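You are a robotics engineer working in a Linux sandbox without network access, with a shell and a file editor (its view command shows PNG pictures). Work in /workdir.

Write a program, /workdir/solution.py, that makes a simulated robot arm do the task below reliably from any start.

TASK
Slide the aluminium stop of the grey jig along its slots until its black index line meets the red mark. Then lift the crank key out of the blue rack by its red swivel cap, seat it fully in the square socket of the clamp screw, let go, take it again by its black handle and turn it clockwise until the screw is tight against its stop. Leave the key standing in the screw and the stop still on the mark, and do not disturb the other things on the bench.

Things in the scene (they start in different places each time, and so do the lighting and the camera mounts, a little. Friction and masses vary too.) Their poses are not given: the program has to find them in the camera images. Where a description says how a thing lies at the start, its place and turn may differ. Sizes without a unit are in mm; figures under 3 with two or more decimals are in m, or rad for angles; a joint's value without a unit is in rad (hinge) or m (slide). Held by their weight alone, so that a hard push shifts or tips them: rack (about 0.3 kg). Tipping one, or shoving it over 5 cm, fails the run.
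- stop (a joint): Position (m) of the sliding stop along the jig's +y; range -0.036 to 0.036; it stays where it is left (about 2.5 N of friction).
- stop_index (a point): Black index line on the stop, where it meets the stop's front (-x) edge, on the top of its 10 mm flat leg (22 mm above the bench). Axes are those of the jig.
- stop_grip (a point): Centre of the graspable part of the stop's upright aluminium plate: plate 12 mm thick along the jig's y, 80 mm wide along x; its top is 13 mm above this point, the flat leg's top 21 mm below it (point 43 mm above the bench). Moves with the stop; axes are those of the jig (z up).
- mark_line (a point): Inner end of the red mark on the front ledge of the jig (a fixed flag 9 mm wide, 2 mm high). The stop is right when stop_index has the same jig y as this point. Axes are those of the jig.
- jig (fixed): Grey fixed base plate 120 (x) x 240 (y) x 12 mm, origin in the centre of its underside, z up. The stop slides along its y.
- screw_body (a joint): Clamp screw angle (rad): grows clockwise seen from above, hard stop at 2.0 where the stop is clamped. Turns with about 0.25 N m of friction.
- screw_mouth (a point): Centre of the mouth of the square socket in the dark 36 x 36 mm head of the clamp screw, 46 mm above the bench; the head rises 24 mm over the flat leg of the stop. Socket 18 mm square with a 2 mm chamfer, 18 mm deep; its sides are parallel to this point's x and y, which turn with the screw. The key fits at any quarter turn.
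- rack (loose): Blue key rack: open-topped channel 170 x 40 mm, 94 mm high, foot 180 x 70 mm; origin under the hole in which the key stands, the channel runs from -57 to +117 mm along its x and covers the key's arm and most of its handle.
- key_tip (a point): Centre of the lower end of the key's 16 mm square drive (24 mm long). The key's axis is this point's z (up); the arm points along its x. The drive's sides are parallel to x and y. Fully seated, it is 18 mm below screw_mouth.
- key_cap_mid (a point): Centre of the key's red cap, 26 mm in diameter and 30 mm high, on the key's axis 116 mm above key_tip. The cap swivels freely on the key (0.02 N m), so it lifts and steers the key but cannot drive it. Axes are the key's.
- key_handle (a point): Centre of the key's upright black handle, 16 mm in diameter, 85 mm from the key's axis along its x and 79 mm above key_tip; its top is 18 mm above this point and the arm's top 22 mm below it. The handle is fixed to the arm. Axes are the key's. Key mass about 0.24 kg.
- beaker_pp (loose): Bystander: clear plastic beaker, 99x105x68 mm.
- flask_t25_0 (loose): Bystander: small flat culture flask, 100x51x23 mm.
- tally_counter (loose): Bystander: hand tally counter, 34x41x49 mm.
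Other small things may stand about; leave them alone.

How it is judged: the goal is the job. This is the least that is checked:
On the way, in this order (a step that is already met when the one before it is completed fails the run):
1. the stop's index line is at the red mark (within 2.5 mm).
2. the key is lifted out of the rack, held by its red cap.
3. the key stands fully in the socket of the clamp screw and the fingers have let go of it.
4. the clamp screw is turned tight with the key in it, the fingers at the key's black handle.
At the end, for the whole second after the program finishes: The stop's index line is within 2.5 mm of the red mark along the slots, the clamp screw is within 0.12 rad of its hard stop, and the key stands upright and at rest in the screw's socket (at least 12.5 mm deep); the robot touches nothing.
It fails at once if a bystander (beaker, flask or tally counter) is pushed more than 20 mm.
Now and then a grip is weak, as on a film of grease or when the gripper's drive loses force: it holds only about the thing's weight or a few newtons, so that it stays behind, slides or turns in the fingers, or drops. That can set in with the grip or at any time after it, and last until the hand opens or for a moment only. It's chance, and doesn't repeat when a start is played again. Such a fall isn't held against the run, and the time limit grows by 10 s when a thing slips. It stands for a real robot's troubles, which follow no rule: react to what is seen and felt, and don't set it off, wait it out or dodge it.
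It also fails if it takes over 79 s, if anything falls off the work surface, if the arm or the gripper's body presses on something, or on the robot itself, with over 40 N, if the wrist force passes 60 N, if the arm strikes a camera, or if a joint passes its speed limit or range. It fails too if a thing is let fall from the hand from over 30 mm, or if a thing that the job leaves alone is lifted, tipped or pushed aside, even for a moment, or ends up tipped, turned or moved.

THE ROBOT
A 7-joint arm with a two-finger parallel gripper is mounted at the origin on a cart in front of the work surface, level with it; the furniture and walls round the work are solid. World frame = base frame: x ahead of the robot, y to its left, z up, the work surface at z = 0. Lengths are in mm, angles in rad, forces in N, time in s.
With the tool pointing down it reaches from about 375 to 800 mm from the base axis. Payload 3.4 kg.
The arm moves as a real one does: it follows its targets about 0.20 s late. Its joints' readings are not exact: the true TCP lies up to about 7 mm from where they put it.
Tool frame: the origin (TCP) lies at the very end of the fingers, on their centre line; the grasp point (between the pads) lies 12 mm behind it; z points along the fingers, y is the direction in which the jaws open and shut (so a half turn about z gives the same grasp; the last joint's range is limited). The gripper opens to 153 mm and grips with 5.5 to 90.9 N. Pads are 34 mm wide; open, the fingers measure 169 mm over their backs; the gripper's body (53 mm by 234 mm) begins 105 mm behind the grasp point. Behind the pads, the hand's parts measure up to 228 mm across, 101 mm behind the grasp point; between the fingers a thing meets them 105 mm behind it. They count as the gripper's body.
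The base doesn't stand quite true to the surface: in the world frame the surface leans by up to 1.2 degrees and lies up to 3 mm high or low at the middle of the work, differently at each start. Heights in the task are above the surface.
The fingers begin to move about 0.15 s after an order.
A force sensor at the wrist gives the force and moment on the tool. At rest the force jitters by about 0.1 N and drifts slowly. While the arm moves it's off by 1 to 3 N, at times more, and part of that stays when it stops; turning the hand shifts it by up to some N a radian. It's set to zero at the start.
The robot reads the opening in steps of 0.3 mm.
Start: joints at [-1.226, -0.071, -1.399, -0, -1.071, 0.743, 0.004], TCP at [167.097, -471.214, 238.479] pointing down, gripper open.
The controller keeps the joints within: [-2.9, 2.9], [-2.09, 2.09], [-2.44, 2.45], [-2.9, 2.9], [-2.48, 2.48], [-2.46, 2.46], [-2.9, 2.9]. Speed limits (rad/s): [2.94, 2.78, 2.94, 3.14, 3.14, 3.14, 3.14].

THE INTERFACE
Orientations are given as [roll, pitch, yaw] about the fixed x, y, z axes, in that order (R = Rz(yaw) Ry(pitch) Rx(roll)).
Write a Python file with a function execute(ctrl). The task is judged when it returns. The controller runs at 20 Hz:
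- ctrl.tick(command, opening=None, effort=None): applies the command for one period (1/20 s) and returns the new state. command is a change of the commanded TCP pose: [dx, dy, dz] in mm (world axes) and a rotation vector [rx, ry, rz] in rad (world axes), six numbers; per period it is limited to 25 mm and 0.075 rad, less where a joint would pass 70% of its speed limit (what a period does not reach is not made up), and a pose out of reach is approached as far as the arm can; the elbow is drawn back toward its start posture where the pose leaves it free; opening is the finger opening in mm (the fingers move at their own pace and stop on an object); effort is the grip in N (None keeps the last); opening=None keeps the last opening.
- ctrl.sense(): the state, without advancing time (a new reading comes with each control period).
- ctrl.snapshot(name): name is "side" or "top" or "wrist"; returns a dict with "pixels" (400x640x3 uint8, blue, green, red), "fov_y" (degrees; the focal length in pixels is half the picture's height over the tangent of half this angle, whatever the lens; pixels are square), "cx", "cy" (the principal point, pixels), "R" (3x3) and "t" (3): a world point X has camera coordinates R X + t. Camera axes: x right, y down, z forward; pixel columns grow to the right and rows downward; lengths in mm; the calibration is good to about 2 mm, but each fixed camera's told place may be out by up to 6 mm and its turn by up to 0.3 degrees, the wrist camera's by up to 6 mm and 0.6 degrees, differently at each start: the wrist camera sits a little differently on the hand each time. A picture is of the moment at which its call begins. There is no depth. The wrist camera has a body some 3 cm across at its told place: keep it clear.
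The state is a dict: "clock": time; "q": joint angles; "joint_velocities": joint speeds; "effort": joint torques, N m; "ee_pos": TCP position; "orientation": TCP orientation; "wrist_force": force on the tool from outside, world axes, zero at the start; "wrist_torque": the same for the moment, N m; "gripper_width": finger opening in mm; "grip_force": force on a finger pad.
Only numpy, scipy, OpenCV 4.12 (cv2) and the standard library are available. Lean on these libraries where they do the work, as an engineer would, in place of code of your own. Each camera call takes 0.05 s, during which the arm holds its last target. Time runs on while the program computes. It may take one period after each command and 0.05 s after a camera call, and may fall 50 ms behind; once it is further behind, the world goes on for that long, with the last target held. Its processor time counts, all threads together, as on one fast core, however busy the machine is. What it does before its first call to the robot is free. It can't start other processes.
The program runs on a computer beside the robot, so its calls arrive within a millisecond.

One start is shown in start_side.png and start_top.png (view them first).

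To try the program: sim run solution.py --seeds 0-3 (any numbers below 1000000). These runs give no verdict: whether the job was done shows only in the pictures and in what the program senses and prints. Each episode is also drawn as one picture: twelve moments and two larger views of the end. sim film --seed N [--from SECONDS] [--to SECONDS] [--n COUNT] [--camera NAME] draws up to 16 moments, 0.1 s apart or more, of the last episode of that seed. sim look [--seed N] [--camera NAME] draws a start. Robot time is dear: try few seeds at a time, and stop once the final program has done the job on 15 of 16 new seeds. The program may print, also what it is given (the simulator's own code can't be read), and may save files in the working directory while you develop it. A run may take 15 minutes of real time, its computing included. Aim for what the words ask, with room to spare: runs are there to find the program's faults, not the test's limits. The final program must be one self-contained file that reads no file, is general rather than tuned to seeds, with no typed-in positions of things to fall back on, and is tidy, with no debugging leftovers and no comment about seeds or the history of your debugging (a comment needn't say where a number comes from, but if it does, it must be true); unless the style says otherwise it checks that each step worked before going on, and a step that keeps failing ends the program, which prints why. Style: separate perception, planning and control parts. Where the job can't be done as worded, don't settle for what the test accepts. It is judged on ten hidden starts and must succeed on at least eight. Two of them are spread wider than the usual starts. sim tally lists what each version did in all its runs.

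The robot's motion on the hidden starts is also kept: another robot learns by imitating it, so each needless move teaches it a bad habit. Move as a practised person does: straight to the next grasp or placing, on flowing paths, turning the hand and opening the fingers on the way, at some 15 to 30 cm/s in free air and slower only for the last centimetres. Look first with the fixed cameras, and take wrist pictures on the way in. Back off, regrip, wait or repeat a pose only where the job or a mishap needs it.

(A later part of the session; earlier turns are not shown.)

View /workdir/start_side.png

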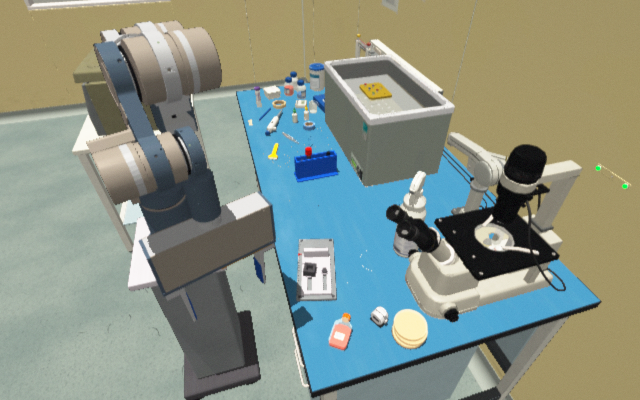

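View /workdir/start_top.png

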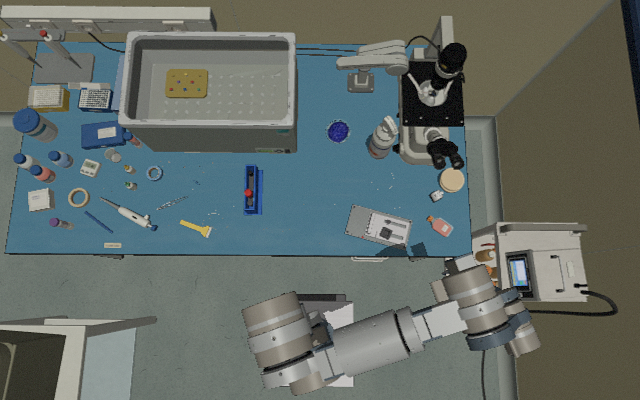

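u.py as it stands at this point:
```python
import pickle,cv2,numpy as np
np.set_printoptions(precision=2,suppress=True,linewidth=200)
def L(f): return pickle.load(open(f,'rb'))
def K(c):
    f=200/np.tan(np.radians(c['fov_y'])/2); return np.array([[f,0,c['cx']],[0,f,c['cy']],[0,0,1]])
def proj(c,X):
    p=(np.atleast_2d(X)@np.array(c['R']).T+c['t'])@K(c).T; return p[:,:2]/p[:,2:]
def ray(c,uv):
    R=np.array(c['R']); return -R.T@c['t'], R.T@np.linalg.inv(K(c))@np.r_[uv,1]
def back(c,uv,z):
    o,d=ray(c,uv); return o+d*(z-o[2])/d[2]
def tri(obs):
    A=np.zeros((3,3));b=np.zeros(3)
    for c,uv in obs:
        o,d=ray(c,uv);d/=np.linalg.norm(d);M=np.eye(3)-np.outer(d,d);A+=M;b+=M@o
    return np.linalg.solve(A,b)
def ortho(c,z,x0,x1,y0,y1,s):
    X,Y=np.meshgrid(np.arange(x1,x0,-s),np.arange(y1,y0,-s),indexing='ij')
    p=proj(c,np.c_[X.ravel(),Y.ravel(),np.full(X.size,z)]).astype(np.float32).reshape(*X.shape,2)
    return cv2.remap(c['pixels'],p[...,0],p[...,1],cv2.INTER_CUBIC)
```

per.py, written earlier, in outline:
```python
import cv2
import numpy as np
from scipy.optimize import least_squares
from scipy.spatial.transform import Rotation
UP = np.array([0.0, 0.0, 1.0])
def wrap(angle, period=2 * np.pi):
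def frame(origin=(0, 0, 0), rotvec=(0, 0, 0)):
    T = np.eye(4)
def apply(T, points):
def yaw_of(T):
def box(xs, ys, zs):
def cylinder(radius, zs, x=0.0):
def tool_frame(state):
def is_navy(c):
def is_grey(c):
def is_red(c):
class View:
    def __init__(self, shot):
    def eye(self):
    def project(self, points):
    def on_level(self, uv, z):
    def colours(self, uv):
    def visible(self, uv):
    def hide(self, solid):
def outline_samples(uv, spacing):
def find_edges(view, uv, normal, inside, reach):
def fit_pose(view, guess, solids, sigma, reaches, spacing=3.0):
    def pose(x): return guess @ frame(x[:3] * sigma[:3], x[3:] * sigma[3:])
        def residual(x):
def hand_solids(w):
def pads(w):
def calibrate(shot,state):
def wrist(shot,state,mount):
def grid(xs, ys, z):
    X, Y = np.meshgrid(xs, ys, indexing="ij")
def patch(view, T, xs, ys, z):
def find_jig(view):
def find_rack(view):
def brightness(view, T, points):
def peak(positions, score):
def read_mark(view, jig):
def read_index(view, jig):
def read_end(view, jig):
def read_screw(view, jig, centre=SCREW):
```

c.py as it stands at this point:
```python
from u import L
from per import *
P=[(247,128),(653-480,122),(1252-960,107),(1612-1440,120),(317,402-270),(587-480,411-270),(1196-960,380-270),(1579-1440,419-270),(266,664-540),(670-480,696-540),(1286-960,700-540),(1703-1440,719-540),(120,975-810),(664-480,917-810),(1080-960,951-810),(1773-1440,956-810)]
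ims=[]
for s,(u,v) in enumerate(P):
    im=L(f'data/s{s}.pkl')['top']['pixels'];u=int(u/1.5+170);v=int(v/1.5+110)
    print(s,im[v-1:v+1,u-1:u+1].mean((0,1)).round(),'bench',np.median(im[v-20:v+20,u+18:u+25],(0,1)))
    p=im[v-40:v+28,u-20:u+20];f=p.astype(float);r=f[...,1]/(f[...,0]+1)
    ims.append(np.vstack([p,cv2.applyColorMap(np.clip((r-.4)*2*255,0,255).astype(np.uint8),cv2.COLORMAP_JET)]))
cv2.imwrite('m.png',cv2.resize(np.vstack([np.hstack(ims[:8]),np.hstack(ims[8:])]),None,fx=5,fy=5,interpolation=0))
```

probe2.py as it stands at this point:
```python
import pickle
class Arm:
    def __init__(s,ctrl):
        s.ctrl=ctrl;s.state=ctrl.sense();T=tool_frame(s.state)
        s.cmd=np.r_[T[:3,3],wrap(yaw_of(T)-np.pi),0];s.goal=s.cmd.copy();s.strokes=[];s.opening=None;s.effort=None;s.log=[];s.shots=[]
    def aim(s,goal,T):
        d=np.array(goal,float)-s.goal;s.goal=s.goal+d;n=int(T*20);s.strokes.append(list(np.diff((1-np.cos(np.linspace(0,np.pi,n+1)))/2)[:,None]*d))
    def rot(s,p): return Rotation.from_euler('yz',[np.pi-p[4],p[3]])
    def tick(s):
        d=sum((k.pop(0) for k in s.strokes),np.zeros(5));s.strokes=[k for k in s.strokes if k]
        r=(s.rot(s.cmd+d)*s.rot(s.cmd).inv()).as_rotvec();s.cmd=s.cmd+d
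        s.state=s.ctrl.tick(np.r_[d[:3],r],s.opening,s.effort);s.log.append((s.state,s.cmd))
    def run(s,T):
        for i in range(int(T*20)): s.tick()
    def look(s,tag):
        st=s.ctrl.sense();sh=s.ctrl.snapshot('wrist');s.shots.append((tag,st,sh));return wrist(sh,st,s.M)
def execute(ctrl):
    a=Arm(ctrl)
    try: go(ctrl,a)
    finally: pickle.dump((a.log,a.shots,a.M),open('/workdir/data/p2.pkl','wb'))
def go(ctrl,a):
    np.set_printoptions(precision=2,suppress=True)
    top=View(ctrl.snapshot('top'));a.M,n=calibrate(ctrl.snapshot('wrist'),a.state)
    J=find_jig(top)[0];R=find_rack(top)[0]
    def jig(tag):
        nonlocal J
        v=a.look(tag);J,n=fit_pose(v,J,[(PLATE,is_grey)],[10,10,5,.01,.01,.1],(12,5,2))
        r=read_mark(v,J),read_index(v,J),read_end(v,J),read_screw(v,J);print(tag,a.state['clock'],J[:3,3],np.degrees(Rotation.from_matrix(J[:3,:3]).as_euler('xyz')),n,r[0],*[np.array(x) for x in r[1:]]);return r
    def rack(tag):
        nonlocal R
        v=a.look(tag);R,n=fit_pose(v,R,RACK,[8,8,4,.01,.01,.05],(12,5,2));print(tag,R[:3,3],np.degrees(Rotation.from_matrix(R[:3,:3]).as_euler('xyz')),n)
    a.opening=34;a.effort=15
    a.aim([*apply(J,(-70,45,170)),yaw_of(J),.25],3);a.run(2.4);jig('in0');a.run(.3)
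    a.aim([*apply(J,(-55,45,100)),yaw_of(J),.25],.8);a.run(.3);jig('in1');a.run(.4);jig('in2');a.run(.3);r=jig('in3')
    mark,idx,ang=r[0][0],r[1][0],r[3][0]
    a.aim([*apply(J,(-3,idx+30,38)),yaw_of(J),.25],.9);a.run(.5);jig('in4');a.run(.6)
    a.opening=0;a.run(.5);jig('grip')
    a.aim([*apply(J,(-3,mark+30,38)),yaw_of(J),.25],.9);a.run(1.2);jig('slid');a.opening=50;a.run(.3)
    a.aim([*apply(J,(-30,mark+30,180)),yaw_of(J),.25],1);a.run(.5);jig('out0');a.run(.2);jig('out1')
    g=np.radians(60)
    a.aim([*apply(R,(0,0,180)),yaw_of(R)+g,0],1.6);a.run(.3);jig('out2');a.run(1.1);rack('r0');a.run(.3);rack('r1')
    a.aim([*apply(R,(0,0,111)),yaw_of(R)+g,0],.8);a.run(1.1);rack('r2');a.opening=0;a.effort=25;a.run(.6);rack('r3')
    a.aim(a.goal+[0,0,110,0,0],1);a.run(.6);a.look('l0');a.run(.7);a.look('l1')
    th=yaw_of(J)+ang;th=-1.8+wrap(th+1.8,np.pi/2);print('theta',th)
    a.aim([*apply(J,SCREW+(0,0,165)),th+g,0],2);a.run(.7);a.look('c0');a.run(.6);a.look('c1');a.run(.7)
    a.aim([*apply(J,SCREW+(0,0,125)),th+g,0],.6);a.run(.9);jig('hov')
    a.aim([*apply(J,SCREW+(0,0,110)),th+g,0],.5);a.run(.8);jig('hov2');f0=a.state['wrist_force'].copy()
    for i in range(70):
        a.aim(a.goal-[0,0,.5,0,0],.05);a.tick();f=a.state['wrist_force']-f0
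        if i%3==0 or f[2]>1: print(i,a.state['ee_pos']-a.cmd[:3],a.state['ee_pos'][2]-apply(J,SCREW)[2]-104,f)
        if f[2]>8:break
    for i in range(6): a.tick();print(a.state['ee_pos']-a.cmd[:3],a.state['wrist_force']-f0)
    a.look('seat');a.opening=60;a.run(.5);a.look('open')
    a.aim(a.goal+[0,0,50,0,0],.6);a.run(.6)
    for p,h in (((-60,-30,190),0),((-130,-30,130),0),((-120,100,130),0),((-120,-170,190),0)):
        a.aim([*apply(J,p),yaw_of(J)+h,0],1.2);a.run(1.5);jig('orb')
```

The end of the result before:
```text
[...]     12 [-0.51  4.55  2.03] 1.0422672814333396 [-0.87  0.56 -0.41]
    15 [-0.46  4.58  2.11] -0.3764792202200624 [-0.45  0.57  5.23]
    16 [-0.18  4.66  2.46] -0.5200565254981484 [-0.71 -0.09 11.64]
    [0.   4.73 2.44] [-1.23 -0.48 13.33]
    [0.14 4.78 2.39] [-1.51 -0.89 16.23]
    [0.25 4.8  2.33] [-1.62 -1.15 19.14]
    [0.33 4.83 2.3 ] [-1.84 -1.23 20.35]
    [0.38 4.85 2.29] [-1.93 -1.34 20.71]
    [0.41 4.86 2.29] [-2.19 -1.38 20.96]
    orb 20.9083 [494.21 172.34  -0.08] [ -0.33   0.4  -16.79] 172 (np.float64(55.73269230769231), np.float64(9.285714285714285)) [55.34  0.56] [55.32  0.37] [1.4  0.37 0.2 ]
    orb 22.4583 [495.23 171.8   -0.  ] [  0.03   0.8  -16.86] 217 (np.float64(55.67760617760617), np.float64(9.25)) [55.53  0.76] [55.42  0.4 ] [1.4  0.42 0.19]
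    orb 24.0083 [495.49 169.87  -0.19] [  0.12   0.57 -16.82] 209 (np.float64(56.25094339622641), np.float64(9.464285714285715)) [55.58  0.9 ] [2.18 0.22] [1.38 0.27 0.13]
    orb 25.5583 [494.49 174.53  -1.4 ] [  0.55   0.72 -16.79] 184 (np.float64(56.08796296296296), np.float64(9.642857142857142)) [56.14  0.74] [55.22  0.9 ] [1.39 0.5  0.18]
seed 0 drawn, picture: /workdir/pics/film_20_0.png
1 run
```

```bash
cd /workdir; cat > c.py <<'E'
from u import L
from per import *
np.set_printoptions(precision=2,suppress=True,linewidth=200)
log,shots,M=L('data/p2.pkl')
ims=[]
for tag,st,sh in shots:
    im=sh['pixels'][20:310,130:530].copy();cv2.putText(im,tag,(5,20),0,.7,(0,255,255),2);ims.append(im)
while len(ims)%5: ims.append(ims[0]*0)
cv2.imwrite('m.png',np.vstack([np.hstack(ims[i:i+5]) for i in range(0,len(ims),5)]))
for s,c in log[:330:3]: print('%.2f'%s['clock'],c,s['ee_pos']-c[:3],s['joint_velocities'],s['wrist_force'],'%.1f %.1f'%(s['gripper_width'],s['grip_force']))
E
python3 c.py
```

View /workdir/m.png

```text
0.21 [ 167.3  -470.63  238.26   -1.23    0.  ] [-0.19 -0.49  0.05] [ 0.  0. -0.  0.  0. -0.  0.] [-0.01 -0.    0.02] 152.9 0.0
0.36 [ 170.19 -463.34  237.55   -1.22    0.  ] [-2.9  -7.56  0.95] [ 0.02 -0.04 -0.03  0.   -0.02 -0.03  0.  ] [-0.39 -0.21  0.24] 148.0 0.0
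0.51 [ 176.5  -447.49  236.01   -1.2     0.01] [ -6.89 -17.85   2.02] [ 0.09 -0.18 -0.17  0.   -0.07 -0.09  0.01] [-0.8  -0.38 -0.04] 118.1 0.0
0.66 [ 186.05 -423.45  233.68   -1.17    0.02] [-10.85 -27.44   2.73] [ 0.19 -0.33 -0.3  -0.   -0.13 -0.15  0.03] [-0.78 -0.15  0.11] 85.0 0.0
0.81 [ 198.62 -391.83  230.62   -1.13    0.03] [-14.59 -37.04   3.82] [ 0.28 -0.45 -0.4  -0.   -0.18 -0.19  0.06] [-1.6  -0.96 -0.25] 51.6 0.0
0.96 [ 213.89 -353.41  226.89   -1.08    0.04] [-18.05 -46.05   4.85] [ 0.41 -0.56 -0.48 -0.01 -0.23 -0.23  0.12] [-1.43 -1.36 -0.56] 34.8 0.0
1.11 [ 231.5  -309.12  222.6    -1.02    0.06] [-21.06 -53.85   5.67] [ 0.55 -0.63 -0.51 -0.01 -0.27 -0.24  0.21] [-0.23  0.17 -0.38] 34.0 0.0
1.26 [ 251.   -260.06  217.84   -0.95    0.07] [-23.49 -60.4    6.34] [ 0.74 -0.66 -0.51 -0.03 -0.28 -0.23  0.34] [-1.11 -0.18 -0.18] 34.0 0.0
1.41 [ 271.91 -207.44  212.74   -0.88    0.09] [-25.26 -65.61   6.82] [ 0.96 -0.63 -0.46 -0.06 -0.27 -0.21  0.5 ] [-0.94  1.06 -0.93] 34.0 0.0
1.56 [ 293.73 -152.55  207.42   -0.81    0.11] [-26.31 -69.39   7.11] [ 1.19 -0.52 -0.38 -0.1  -0.22 -0.19  0.69] [-1.64  0.7   0.36] 34.0 0.0
1.71 [315.91 -96.74 202.01  -0.74   0.13] [-26.66 -71.58   7.22] [ 1.38 -0.33 -0.27 -0.14 -0.12 -0.15  0.84] [ 0.5   0.47 -0.62] 34.0 0.0
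1.86 [337.91 -41.4  196.64  -0.67   0.15] [-26.45 -71.94   7.18] [ 1.45 -0.09 -0.15 -0.17  0.   -0.11  0.9 ] [ 1.48 -1.44 -0.36] 34.0 0.0
2.01 [359.19  12.13 191.45  -0.6    0.17] [-26.37 -70.31   7.11] [ 1.37  0.15 -0.02 -0.18  0.15 -0.06  0.83] [ 0.28 -0.8  -0.05] 34.0 0.0
2.16 [379.22  62.51 186.57  -0.53   0.19] [-25.63 -66.94   6.47] [ 1.17  0.36  0.08 -0.16  0.25 -0.02  0.68] [-1.52  0.23 -1.02] 34.0 0.0
2.31 [397.5  108.52 182.11  -0.47   0.2 ] [-24.31 -61.85   5.77] [ 0.93  0.48  0.18 -0.14  0.32  0.    0.51] [-0.76  1.35  1.42] 34.0 0.0
2.46 [413.6  149.01 178.18  -0.42   0.22] [-21.63 -54.92   5.31] [ 0.71  0.53  0.24 -0.12  0.33  0.03  0.34] [-1.01  0.37 -1.06] 34.0 0.0
2.66 [427.11 183.   174.89  -0.37   0.23] [-14.41 -34.53   3.26] [ 0.43  0.45  0.24 -0.07  0.25  0.02  0.16] [-0.11  1.3  -0.44] 34.0 0.0
2.81 [437.7  209.63 172.31  -0.34   0.24] [-14.69 -33.8    3.  ] [ 0.29  0.35  0.2  -0.06  0.22  0.04  0.1 ] [-0.6  -0.44 -0.86] 34.0 0.0
2.96 [445.16 228.17 169.84  -0.31   0.25] [-11.85 -26.81   3.23] [ 0.24  0.35  0.21 -0.05  0.19  0.03  0.06] [-1.09  0.14  0.32] 34.0 0.0
3.11 [450.08 236.97 159.43  -0.3    0.25] [ -8.28 -14.88  10.94] [ 0.14  0.26  0.13 -0.03  0.16 -0.    0.03] [ 0.22  1.37 -0.07] 34.0 0.0
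3.31 [452.5  236.34 141.63  -0.29   0.25] [-2.91 -1.36 16.51] [ 0.01  0.11 -0.09 -0.01  0.09 -0.1   0.01] [ 0.21 -0.27 -0.46] 34.0 0.0
3.46 [454.34 233.43 121.75  -0.29   0.25] [-2.75  2.32 22.86] [-0.03  0.05 -0.16 -0.    0.08 -0.16  0.  ] [-0.91  0.51  0.61] 34.0 0.0
3.61 [455.78 231.17 106.3   -0.29   0.25] [-2.21  2.46 20.8 ] [-0.05  0.07 -0.2   0.    0.08 -0.17  0.  ] [-0.91  0.2  -1.77] 34.0 0.0
3.81 [456.32 230.32 100.51  -0.29   0.25] [-1.96 -0.38  6.16] [-0.02  0.04 -0.08 -0.    0.04 -0.08  0.  ] [-0.63 -0.64 -1.17] 34.0 0.0
3.96 [456.32 230.32 100.51  -0.29   0.25] [-0.43 -0.19  1.89] [-0.    0.01 -0.01 -0.    0.02 -0.03 -0.  ] [-1.1   0.15 -0.42] 34.0 0.0
4.16 [457.72 229.52  98.64  -0.29   0.25] [-0.89  1.23  3.24] [-0.    0.   -0.    0.    0.   -0.01  0.  ] [-0.91 -0.19 -0.17] 34.0 0.0
4.31 [464.66 225.62  89.43  -0.29   0.25] [-6.23  4.51 10.5 ] [-0.05  0.05 -0.02  0.    0.04 -0.04 -0.04] [-1.08  0.13 -0.34] 34.0 0.0
4.46 [475.62 219.46  74.87  -0.29   0.25] [-11.34   7.21  17.38] [-0.13  0.14 -0.03  0.01  0.1  -0.09 -0.09] [-0.4   0.44 -0.12] 34.0 0.0
4.66 [487.67 212.69  58.88  -0.29   0.25] [-11.05   5.62  14.38] [-0.16  0.2  -0.03  0.01  0.12 -0.09 -0.1 ] [ 0.   -0.73 -0.88] 34.0 0.0
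4.81 [497.57 207.12  45.72  -0.29   0.25] [-12.26   5.97  15.35] [-0.14  0.17 -0.    0.01  0.14 -0.09 -0.11] [-1.16 -0.71 -0.37] 34.0 0.0
4.96 [502.68 204.25  38.94  -0.29   0.25] [-7.86  4.22 10.7 ] [-0.13  0.17  0.    0.01  0.11 -0.07 -0.09] [-0.66 -0.23 -0.12] 34.0 0.0
5.11 [503.04 204.05  38.47  -0.29   0.25] [-2.84  0.52  2.58] [-0.05  0.08 -0.    0.    0.05 -0.03 -0.04] [-1.37 -0.41 -1.25] 34.0 0.0
5.26 [503.04 204.05  38.47  -0.29   0.25] [-0.81  0.02  0.66] [-0.    0.    0.    0.    0.01 -0.01 -0.01] [-0.83 -0.54 -0.12] 34.0 0.0
5.41 [503.04 204.05  38.47  -0.29   0.25] [-0.18  0.38  0.78] [-0.  0. -0. -0.  0. -0. -0.] [-0.97  0.15 -0.31] 29.1 0.0
5.56 [503.04 204.05  38.47  -0.29   0.25] [-0.07  0.39  0.62] [-0.  0.  0.  0. -0.  0. -0.] [-4.06  0.28  6.45] 12.1 15.0
5.71 [503.04 204.05  38.47  -0.29   0.25] [-0.06  0.39  0.61] [-0.  0.  0. -0. -0. -0. -0.] [-5.76 -0.58  6.83] 12.1 15.0
5.91 [503.98 207.36  38.48  -0.29   0.25] [-1.   -2.92  0.59] [ 0.    0.01  0.01 -0.   -0.    0.01 -0.  ] [-6.62 -0.58  8.25] 12.1 15.0
6.06 [506.54 216.4   38.52  -0.29   0.25] [ -3.01 -10.11   0.55] [ 0.04  0.07  0.07 -0.01  0.03  0.03  0.05] [-5.25 -2.02  8.06] 12.1 15.0
6.21 [510.05 228.75  38.58  -0.29   0.25] [ -4.3  -15.24   0.56] [ 0.09  0.15  0.14 -0.02  0.05  0.06  0.1 ] [-5.32 -3.21  7.94] 12.1 15.0
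6.36 [513.56 241.1   38.63  -0.29   0.25] [ -4.37 -16.4    0.6 ] [ 0.11  0.19  0.17 -0.02  0.07  0.07  0.11] [-3.9  -3.19  7.05] 12.1 15.0
6.51 [516.13 250.14  38.67  -0.29   0.25] [ -3.19 -13.27   0.68] [ 0.1   0.18  0.17 -0.02  0.06  0.07  0.1 ] [-4.   -3.27  5.98] 12.1 15.0
6.66 [517.07 253.45  38.68  -0.29   0.25] [-1.08 -6.67  0.75] [ 0.07  0.12  0.11 -0.01  0.04  0.05  0.07] [-0.79 -2.44  5.92] 12.1 15.0
6.81 [517.07 253.45  38.68  -0.29   0.25] [ 0.47 -1.59  0.79] [ 0.02  0.04  0.04 -0.    0.01  0.01  0.02] [-1.39 -2.82  5.81] 12.1 15.0
6.96 [517.07 253.45  38.68  -0.29   0.25] [ 0.79 -0.57  0.8 ] [ 0.    0.01  0.01 -0.    0.    0.    0.  ] [-1.29 -2.67  6.05] 12.1 15.0
7.16 [517.07 253.45  38.68  -0.29   0.25] [ 0.84 -0.42  0.8 ] [ 0. -0.  0.  0.  0. -0.  0.] [-1.56 -2.47  5.91] 12.1 15.0
7.31 [517.07 253.45  38.68  -0.29   0.25] [ 0.52 -0.22  0.34] [ 0.  0. -0. -0.  0.  0.  0.] [-0.61 -0.16 -0.52] 36.0 0.0
7.46 [515.79 253.88  46.38  -0.29   0.25] [ 1.48 -0.41 -7.51] [ 0.01 -0.    0.    0.   -0.02  0.01  0.  ] [-0.49  0.08 -0.62] 49.2 0.0
7.61 [512.21 255.07  67.78  -0.29   0.25] [  2.5   -2.44 -24.24] [ 0.02 -0.1   0.06  0.01 -0.09  0.09 -0.01] [-0.87 -0.19 -1.96] 50.1 0.0
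7.76 [507.13 256.76  98.23  -0.29   0.25] [  5.12  -2.68 -35.73] [ 0.05 -0.21  0.15  0.01 -0.15  0.18 -0.02] [-1.1   0.34 -0.38] 50.1 0.0
7.96 [501.65 258.59 131.09  -0.29   0.25] [  7.31  -0.4  -30.17] [ 0.05 -0.17  0.18  0.01 -0.13  0.18 -0.02] [-0.7   0.54  0.22] 50.1 0.0
8.16 [497.05 259.37 159.19  -0.29   0.25] [  4.59  -0.53 -26.02] [ 0.05 -0.14  0.21  0.   -0.13  0.19 -0.02] [-2.12 -0.59 -0.18] 50.1 0.0
8.31 [495.5  248.75 176.42  -0.24   0.24] [  3.25  10.98 -21.69] [-0.03 -0.14  0.14  0.05 -0.12  0.15 -0.25] [-1.19  0.12 -0.35] 50.1 0.0
8.51 [497.74 224.43 179.9   -0.12   0.22] [-1.27 23.5  -4.62] [-0.31 -0.22 -0.03  0.17 -0.09 -0.   -0.7 ] [-1.25  1.62  0.3 ] 50.1 0.0
8.66 [501.8  189.12 179.94   0.04   0.19] [-4.4  40.77  0.47] [-0.51 -0.2  -0.12  0.31 -0.08 -0.07 -1.3 ] [-1.04 -1.09 -1.18] 50.1 0.0
8.81 [506.76 146.03 179.99   0.25   0.16] [-7.24 53.19  0.04] [-0.8  -0.14 -0.07  0.41 -0.09  0.   -1.88] [-0.94  0.67 -1.4 ] 50.1 0.0
8.96 [512.18  98.88 180.05   0.47   0.12] [-7.58 60.22 -0.01] [-0.87  0.04  0.08  0.37 -0.06  0.14 -2.1 ] [-1.93 -1.85 -0.61] 50.1 0.0
9.11 [517.6   51.74 180.1    0.69   0.09] [-7.53 63.56  0.52] [-0.81  0.23  0.24  0.24 -0.02  0.25 -2.15] [-2.5  -0.9  -0.07] 50.1 0.0
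9.26 [522.55   8.65 180.15   0.89   0.06] [-6.56 60.74  0.86] [-0.66  0.34  0.33  0.07  0.    0.29 -2.03] [-0.39 -1.05  0.31] 50.1 0.0
9.41 [526.61 -26.67 180.19   1.06   0.03] [-5.58 52.93  0.83] [-0.47  0.33  0.32 -0.04  0.04  0.24 -1.73] [-1.66 -1.45  2.17] 50.1 0.0
9.56 [529.42 -51.17 180.22   1.17   0.01] [-4.08 40.65  0.75] [-0.31  0.25  0.24 -0.1   0.05  0.17 -1.33] [-0.16 -1.99 -0.56] 50.1 0.0
9.76 [530.76 -62.75 180.23   1.23   0.  ] [-2.23 20.97  0.63] [-0.13  0.1   0.09 -0.06  0.03  0.07 -0.65] [-0.33 -1.49  0.03] 50.1 0.0
9.91 [530.85 -63.54 180.23   1.23  -0.  ] [-1.42 10.39  0.58] [-0.06  0.05  0.05 -0.03  0.01  0.03 -0.29] [-1.11 -1.12 -0.38] 50.1 0.0
10.11 [530.2  -63.69 174.23   1.23  -0.  ] [-0.09  6.18  6.39] [-0.    0.   -0.   -0.01  0.01 -0.   -0.05] [-0.84 -0.94  0.26] 50.1 0.0
10.26 [528.46 -64.12 158.24   1.23  -0.  ] [ 2.24  5.75 18.43] [-0.01  0.   -0.12 -0.    0.02 -0.11 -0.01] [-1.51 -1.14  0.25] 50.1 0.0
10.41 [526.23 -64.66 137.65   1.23  -0.  ] [ 2.57  5.57 24.68] [-0.01  0.   -0.24 -0.    0.04 -0.18 -0.01] [-1.69 -0.74  0.81] 50.1 0.0
10.56 [524.25 -65.14 119.41   1.23  -0.  ] [ 1.3   5.42 22.8 ] [-0.01  0.02 -0.25  0.    0.05 -0.2  -0.01] [-0.32 -1.36  0.01] 50.1 0.0
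10.71 [523.2  -65.4  109.66   1.23  -0.  ] [-0.11  5.13 14.11] [-0.01  0.02 -0.18  0.    0.05 -0.16 -0.01] [-0.82 -1.97  0.51] 50.1 0.0
10.86 [523.12 -65.41 108.97   1.23  -0.  ] [-1.22  4.8   3.67] [-0.    0.01 -0.07 -0.    0.02 -0.07 -0.  ] [-1.44 -1.47 -0.68] 50.1 0.0
11.01 [523.12 -65.41 108.97   1.23  -0.  ] [-0.33  4.55  1.31] [ 0.    0.   -0.   -0.    0.01 -0.02 -0.  ] [-0.81 -1.29 -0.42] 50.1 0.0
11.21 [523.12 -65.41 108.97   1.23  -0.  ] [0.27 4.47 1.08] [-0.   -0.   -0.01 -0.   -0.   -0.    0.  ] [-1.21 -1.12 -0.48] 50.1 0.0
11.36 [523.12 -65.41 108.97   1.23  -0.  ] [-0.18  4.51  0.52] [-0.    0.   -0.01  0.    0.   -0.   -0.  ] [-1.45 -1.34 -0.37] 36.3 0.0
11.51 [523.12 -65.41 108.97   1.23  -0.  ] [-0.2   4.49  0.41] [ 0.  0. -0.  0. -0.  0.  0.] [-1.2  -1.25  0.77] 25.3 25.0
11.66 [523.12 -65.41 108.97   1.23  -0.  ] [-0.2   4.49  0.4 ] [ 0. -0.  0. -0. -0. -0.  0.] [-1.19 -1.27  0.96] 25.3 25.0
11.86 [523.12 -65.41 111.67   1.23  -0.  ] [-0.21  4.49 -2.3 ] [-0. -0.  0.  0.  0. -0.  0.] [-1.05 -1.17  1.59] 25.3 25.0
12.01 [523.12 -65.41 125.08   1.23  -0.  ] [ -1.09   4.59 -14.94] [-0.   -0.01  0.04  0.   -0.03  0.06  0.  ] [-0.27 -1.65 -4.01] 25.3 25.0
12.16 [523.12 -65.41 146.98   1.23  -0.  ] [ -2.04   4.71 -26.46] [-0.   -0.06  0.17 -0.   -0.07  0.15 -0.  ] [-0.71 -0.94 -4.22] 25.3 25.0
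12.31 [523.12 -65.41 172.58   1.23  -0.  ] [ -0.49   4.52 -30.6 ] [ 0.   -0.07  0.26 -0.   -0.08  0.21 -0.  ] [-0.46 -1.28 -2.85] 25.3 25.0
12.51 [523.12 -65.41 196.3    1.23  -0.  ] [  1.5    4.29 -22.35] [-0.   -0.03  0.22  0.   -0.06  0.18 -0.  ] [-0.92  0.1  -2.32] 25.3 25.0
12.66 [523.12 -65.41 212.98   1.23  -0.  ] [ -0.34   4.5  -21.93] [-0.   -0.01  0.22  0.   -0.06  0.2   0.  ] [-1.08 -1.73 -2.61] 25.3 25.0
12.81 [523.12 -65.41 218.97   1.23  -0.  ] [  0.13   4.44 -11.02] [-0.   -0.01  0.18 -0.   -0.03  0.13  0.  ] [-1.31 -0.9  -1.91] 25.3 25.0
12.96 [523.12 -65.41 218.97   1.23  -0.  ] [ 0.61  4.39 -1.78] [ 0.   -0.    0.05  0.   -0.01  0.05 -0.  ] [-0.59 -1.56 -1.39] 25.3 25.0
13.11 [523.12 -65.41 218.97   1.23  -0.  ] [-0.83  4.55 -0.99] [ 0.    0.   -0.    0.   -0.    0.01  0.  ] [-0.82 -0.93 -2.44] 25.3 25.0
13.31 [522.38 -62.48 218.87   1.2   -0.  ] [-0.34  1.62 -0.62] [ 0.    0.    0.01 -0.   -0.    0.    0.07] [-0.86 -1.47 -2.58] 25.3 25.0
13.46 [520.19 -53.83 218.55   1.11  -0.  ] [ 1.43 -5.22  0.44] [ 0.06 -0.03 -0.02  0.   -0.01 -0.    0.39] [-1.08 -1.29 -1.65] 25.3 25.0
13.61 [516.68 -39.95 218.04   0.96  -0.  ] [  3.33 -11.93   1.1 ] [ 0.12 -0.07 -0.07 -0.   -0.03 -0.03  0.8 ] [-1.1  -1.47 -3.02] 25.3 25.0
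13.76 [512.04 -21.6  217.37   0.77  -0.  ] [  4.76 -17.89   1.18] [ 0.19 -0.09 -0.09 -0.01 -0.04 -0.04  1.2 ] [-1.01 -1.76 -2.39] 25.3 25.0
13.96 [506.52   0.2  216.57   0.54  -0.  ] [  4.43 -16.37   1.16] [ 0.24 -0.1  -0.1  -0.   -0.04 -0.04  1.27] [-3.09 -0.8  -1.09] 25.3 25.0
14.11 [500.44  24.24 215.69   0.29  -0.  ] [  6.38 -23.83   1.48] [ 0.25 -0.09 -0.08 -0.01 -0.04 -0.04  1.52] [-0.79 -1.17 -1.4 ] 25.3 25.0
14.26 [494.12  49.21 214.77   0.03  -0.  ] [  7.39 -27.39   1.61] [ 0.32 -0.09 -0.09 -0.01 -0.04 -0.04  1.73] [-0.97 -1.54 -3.62] 25.3 25.0
14.41 [487.92  73.71 213.87  -0.23  -0.  ] [  7.43 -27.43   1.61] [ 0.35 -0.07 -0.07 -0.01 -0.03 -0.03  1.8 ] [ 0.37 -1.19 -2.71] 25.3 25.0
14.61 [482.18  96.4  213.04  -0.46  -0.  ] [  5.06 -17.92   1.3 ] [ 0.3  -0.03 -0.04 -0.   -0.02 -0.01  1.45] [-0.89  0.16 -1.84] 25.3 25.0
14.76 [477.22 116.02 212.32  -0.67  -0.  ] [  5.45 -19.74   1.37] [ 0.25 -0.01 -0.01 -0.   -0.01 -0.01  1.51] [-1.07 -0.33 -1.9 ] 25.3 25.0
14.91 [473.31 131.49 211.76  -0.83  -0.  ] [  4.79 -16.99   1.32] [ 0.25 -0.   -0.    0.    0.   -0.    1.45] [-1.9  -1.15 -3.58] 25.3 25.0
15.06 [470.66 141.95 211.37  -0.94  -0.  ] [  3.18 -11.19   1.5 ] [ 0.2   0.01 -0.    0.    0.    0.    1.16] [-1.07  0.52 -1.55] 25.3 25.0
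15.21 [469.43 146.82 211.19  -0.99  -0.  ] [ 0.89 -4.49  0.83] [ 0.13  0.01  0.   -0.    0.    0.    0.75] [-0.95  0.06 -2.18] 25.3 25.0
15.36 [469.31 147.15 208.5   -0.99  -0.  ] [-0.86  1.49  3.03] [0.05 0.01 0.   0.   0.   0.   0.31] [-0.32 -0.07 -2.89] 25.3 25.0
15.51 [469.18 147.18 196.36  -0.99  -0.  ] [ 0.23  3.72 13.71] [ 0.01  0.   -0.06 -0.    0.02 -0.07  0.09] [-0.35 -0.02 -1.58] 25.3 25.0
15.66 [469.02 147.2  181.18  -0.99  -0.  ] [ 0.49  4.05 18.82] [ 0.    0.01 -0.18  0.    0.04 -0.13  0.02] [ 0.97 -0.37 -2.43] 25.3 25.0
15.81 [468.92 147.22 171.86  -0.99  -0.  ] [-1.07  3.77 12.67] [ 0.    0.01 -0.18  0.    0.04 -0.13  0.01] [-0.5   0.17 -2.35] 25.3 25.0
15.96 [468.91 147.22 171.18  -0.99  -0.  ] [-1.8   3.77  2.82] [ 0.    0.01 -0.07 -0.    0.02 -0.06  0.  ] [-0.3   0.43 -3.23] 25.3 25.0
16.11 [468.91 147.22 171.18  -0.99  -0.  ] [-0.68  4.25  0.86] [ 0.   -0.    0.   -0.    0.01 -0.02  0.  ] [-0.39  0.2  -2.14] 25.3 25.0
16.31 [468.84 147.54 169.96  -0.99  -0.  ] [0.08 4.32 2.06] [ 0. -0. -0. -0.  0. -0.  0.] [-0.59 -0.08 -2.16] 25.3 25.0
16.46 [468.56 148.88 164.78  -0.99  -0.  ] [0.41 3.29 6.05] [ 0.01  0.   -0.03  0.    0.01 -0.03  0.01] [-0.48 -0.16 -1.88] 25.3 25.0
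16.61 [468.28 150.23 159.59  -0.99  -0.  ] [0.2  2.98 6.89] [ 0.02  0.01 -0.06  0.    0.02 -0.05  0.02] [-0.33  0.17 -2.34] 25.3 25.0
16.76 [468.21 150.54 158.37  -0.99  -0.  ] [-0.78  3.74  2.53] [ 0.01  0.01 -0.05  0.    0.01 -0.03  0.01] [-0.63  0.53 -2.69] 25.3 25.0
16.91 [468.21 150.54 158.37  -0.99  -0.  ] [-0.94  4.31  0.3 ] [ 0.    0.   -0.    0.    0.   -0.01  0.  ] [-0.04 -0.15 -2.44] 25.3 25.0
17.11 [468.21 150.54 157.87  -0.99  -0.  ] [-0.41  4.54  0.81] [ 0.  0. -0. -0. -0. -0.  0.] [-0.31 -0.01 -1.97] 25.3 25.0
17.26 [468.21 150.54 156.37  -0.99  -0.  ] [-0.16  4.63  2.09] [ 0.   -0.   -0.01  0.    0.01 -0.01 -0.  ] [-0.36 -0.14 -2.16] 25.3 25.0
17.41 [468.21 150.54 154.87  -0.99  -0.  ] [-0.34  4.57  2.21] [ 0.    0.   -0.02  0.    0.01 -0.01 -0.  ] [-0.35 -0.29 -2.56] 25.3 25.0
17.56 [468.21 150.54 153.37  -0.99  -0.  ] [-0.53  4.5   2.  ] [ 0.    0.   -0.02 -0.    0.01 -0.01  0.  ] [-0.8   0.01 -3.19] 25.3 25.0
```

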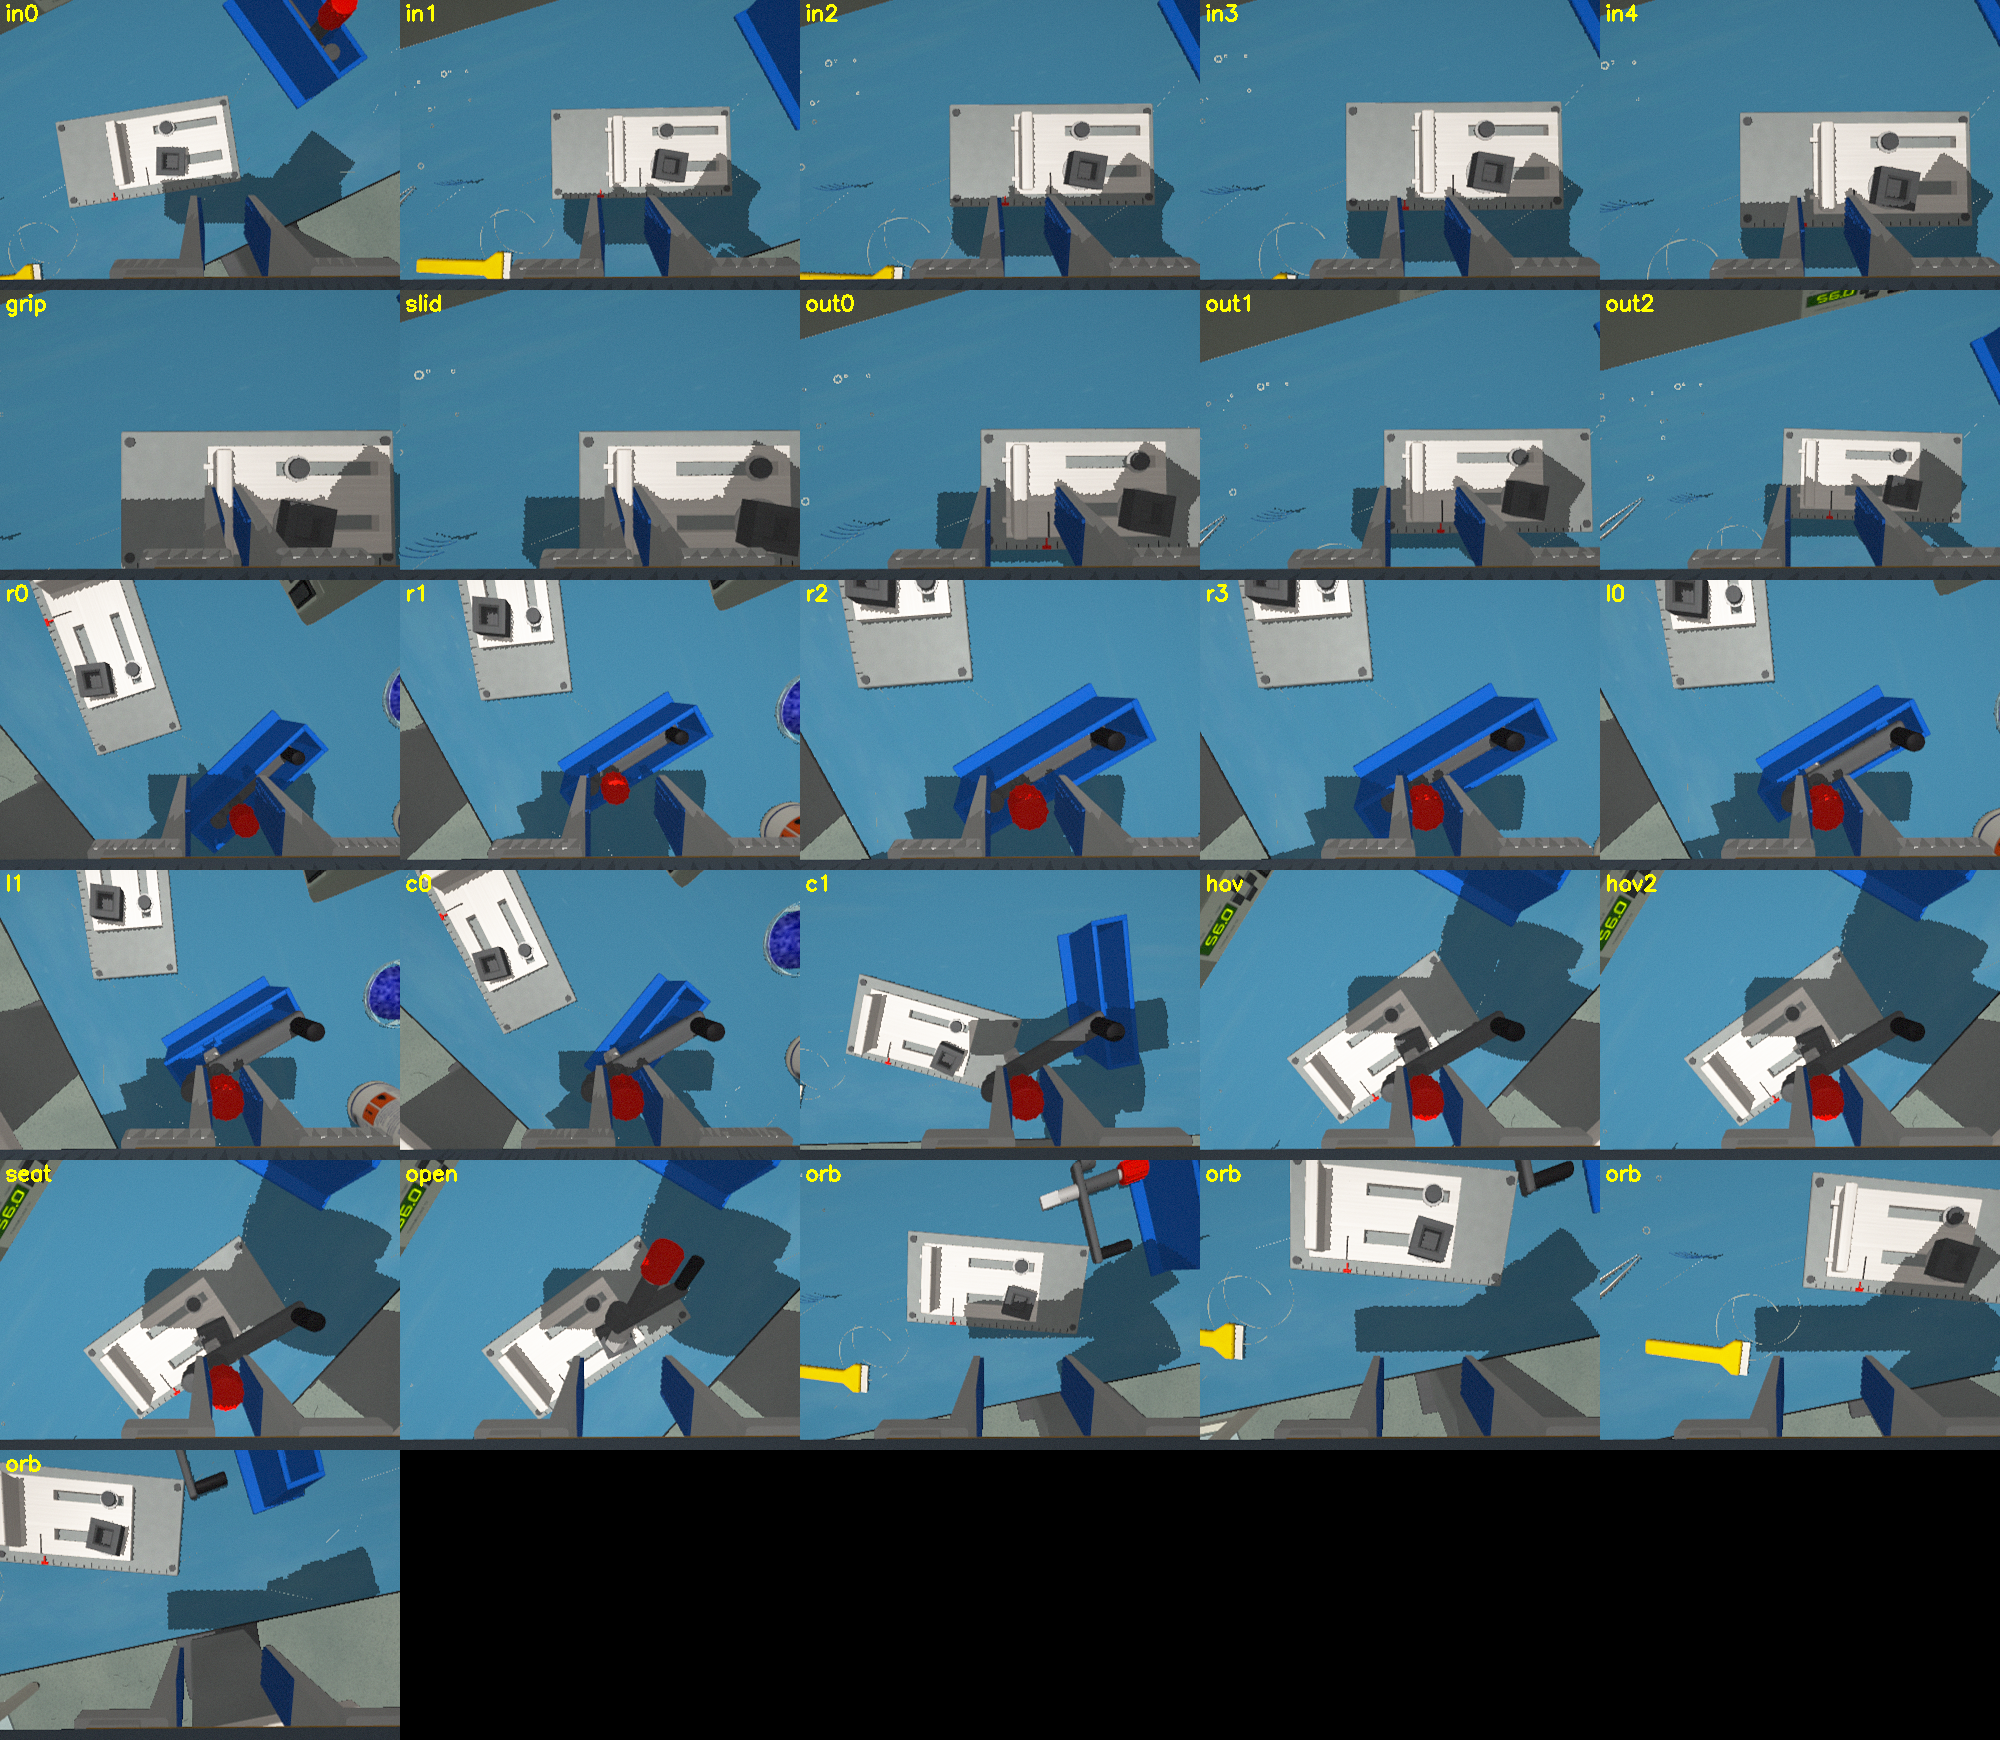

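```bash
cd /workdir; cat > c.py <<'E'
from u import L
from per import *
np.set_printoptions(precision=2,suppress=True,linewidth=200)
log,shots,M=L('data/p2.pkl')
S={}
for t,st,sh in shots: S.setdefault(t,(st,sh))
z=lambda im,f:cv2.resize(im,None,fx=f,fy=f,interpolation=cv2.INTER_CUBIC)
a=[z(S[t][1]['pixels'][140:290,300:470],5) for t in ('l1','c1','hov')]
a.append(z(S['orb'][1]['pixels'][0:150,360:530],5))
cv2.imwrite('m.png',(255*(np.vstack([np.hstack(a[:2]),np.hstack(a[2:])])/255)**.7).astype(np.uint8))
# lag model
t=np.array([s['clock'] for s,c in log]);C=np.array([c for s,c in log]);P=np.array([s['ee_pos'] for s,c in log])
T=np.arange(0,t[-1],.005);ci=np.clip(np.searchsorted(t-.05,T,'right')-1,0,None)
from scipy.signal import lfilter
m=t<8.4
def sim(x):
    y=C[ci,:3]-C[0,:3]
    for tau in x[1:]:
        a=np.exp(-.005/tau);y=lfilter([1-a],[1,-a],y,axis=0)
    return np.array([np.interp(t-x[0],T,y[:,k]) for k in range(3)]).T+C[0,:3]
r=least_squares(lambda x:(sim(x)-P)[m].ravel(),[.05,.1,.04],bounds=(0.001,1));print(r.x,np.abs(r.fun).max(),r.fun.std())
print(np.c_[t,P-sim(r.x)][:230:4])
E
python3 c.py
```

View /workdir/m.png

```text
[0.12 0.1  0.  ] 3.5503424225302638 0.7139403971113418
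[[ 0.21 -0.19 -0.49  0.05]
 [ 0.41 -0.12 -0.87  0.41]
 [ 0.61  0.03 -0.12  0.12]
 [ 0.81  0.32  0.49  0.18]
 [ 1.01  0.49  0.53  0.36]
 [ 1.21  0.7   0.61  0.42]
 [ 1.41  1.    0.45  0.42]
 [ 1.61  1.42 -0.06  0.35]
 [ 1.81  1.81 -0.68  0.29]
 [ 2.01  1.2  -0.94  0.38]
 [ 2.21  0.24 -1.1  -0.08]
 [ 2.41 -0.04 -0.88  0.03]
 [ 2.66 -1.08 -0.99  0.01]
 [ 2.86 -1.28 -0.44 -0.13]
 [ 3.06 -1.22 -0.19 -0.01]
 [ 3.31 -0.1  -0.01  1.09]
 [ 3.51 -0.11 -0.08  0.24]
 [ 3.76 -1.08 -1.27 -0.94]
 [ 3.96 -0.25 -0.46  0.03]
 [ 4.21  0.6   0.42  1.06]
 [ 4.41  1.09  0.38  1.07]
 [ 4.66 -0.04 -0.58 -0.25]
 [ 4.86  0.17 -0.43 -0.28]
 [ 5.06 -0.35 -0.64 -0.31]
 [ 5.26 -0.32 -0.26 -0.  ]
 [ 5.46 -0.06  0.35  0.64]
 [ 5.66 -0.05  0.38  0.6 ]
 [ 5.91 -0.09  0.29  0.6 ]
 [ 6.11 -0.29 -0.67  0.6 ]
 [ 6.31 -0.05 -0.87  0.66]
 [ 6.51  0.39 -0.67  0.73]
 [ 6.71  0.78 -0.29  0.79]
 [ 6.91  0.9  -0.16  0.8 ]
 [ 7.16  0.85 -0.38  0.8 ]
 [ 7.36  0.41 -0.13  0.21]
 [ 7.56 -0.88 -0.89 -1.23]
 [ 7.76 -0.76 -0.72 -0.52]
 [ 8.01  1.68  1.47  3.55]
 [ 8.26  1.07  0.91  1.78]
 [ 8.51  0.22  2.85  0.92]
 [ 8.71 -0.6   1.92  1.22]
 [ 8.91 -0.77  1.57  0.24]
 [ 9.11 -0.62  3.43  0.6 ]
 [ 9.31 -0.24  4.2   0.89]
 [ 9.51  0.04  5.15  0.84]
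 [ 9.76 -0.39  5.    0.64]
 [10.01 -0.76  5.44  0.6 ]
 [10.21 -0.08  5.3   1.27]
 [10.41 -0.05  4.9   0.46]
 [10.61 -1.51  4.77 -1.11]
 [10.81 -1.78  4.7  -0.92]
 [11.01 -0.44  4.53  0.35]
 [11.26  0.11  4.47  0.81]
 [11.46 -0.19  4.5   0.4 ]
 [11.66 -0.2   4.49  0.4 ]
 [11.91 -0.22  4.49  0.22]
 [12.11 -2.15  4.71 -2.13]
 [12.31 -0.49  4.52  0.38]]
```

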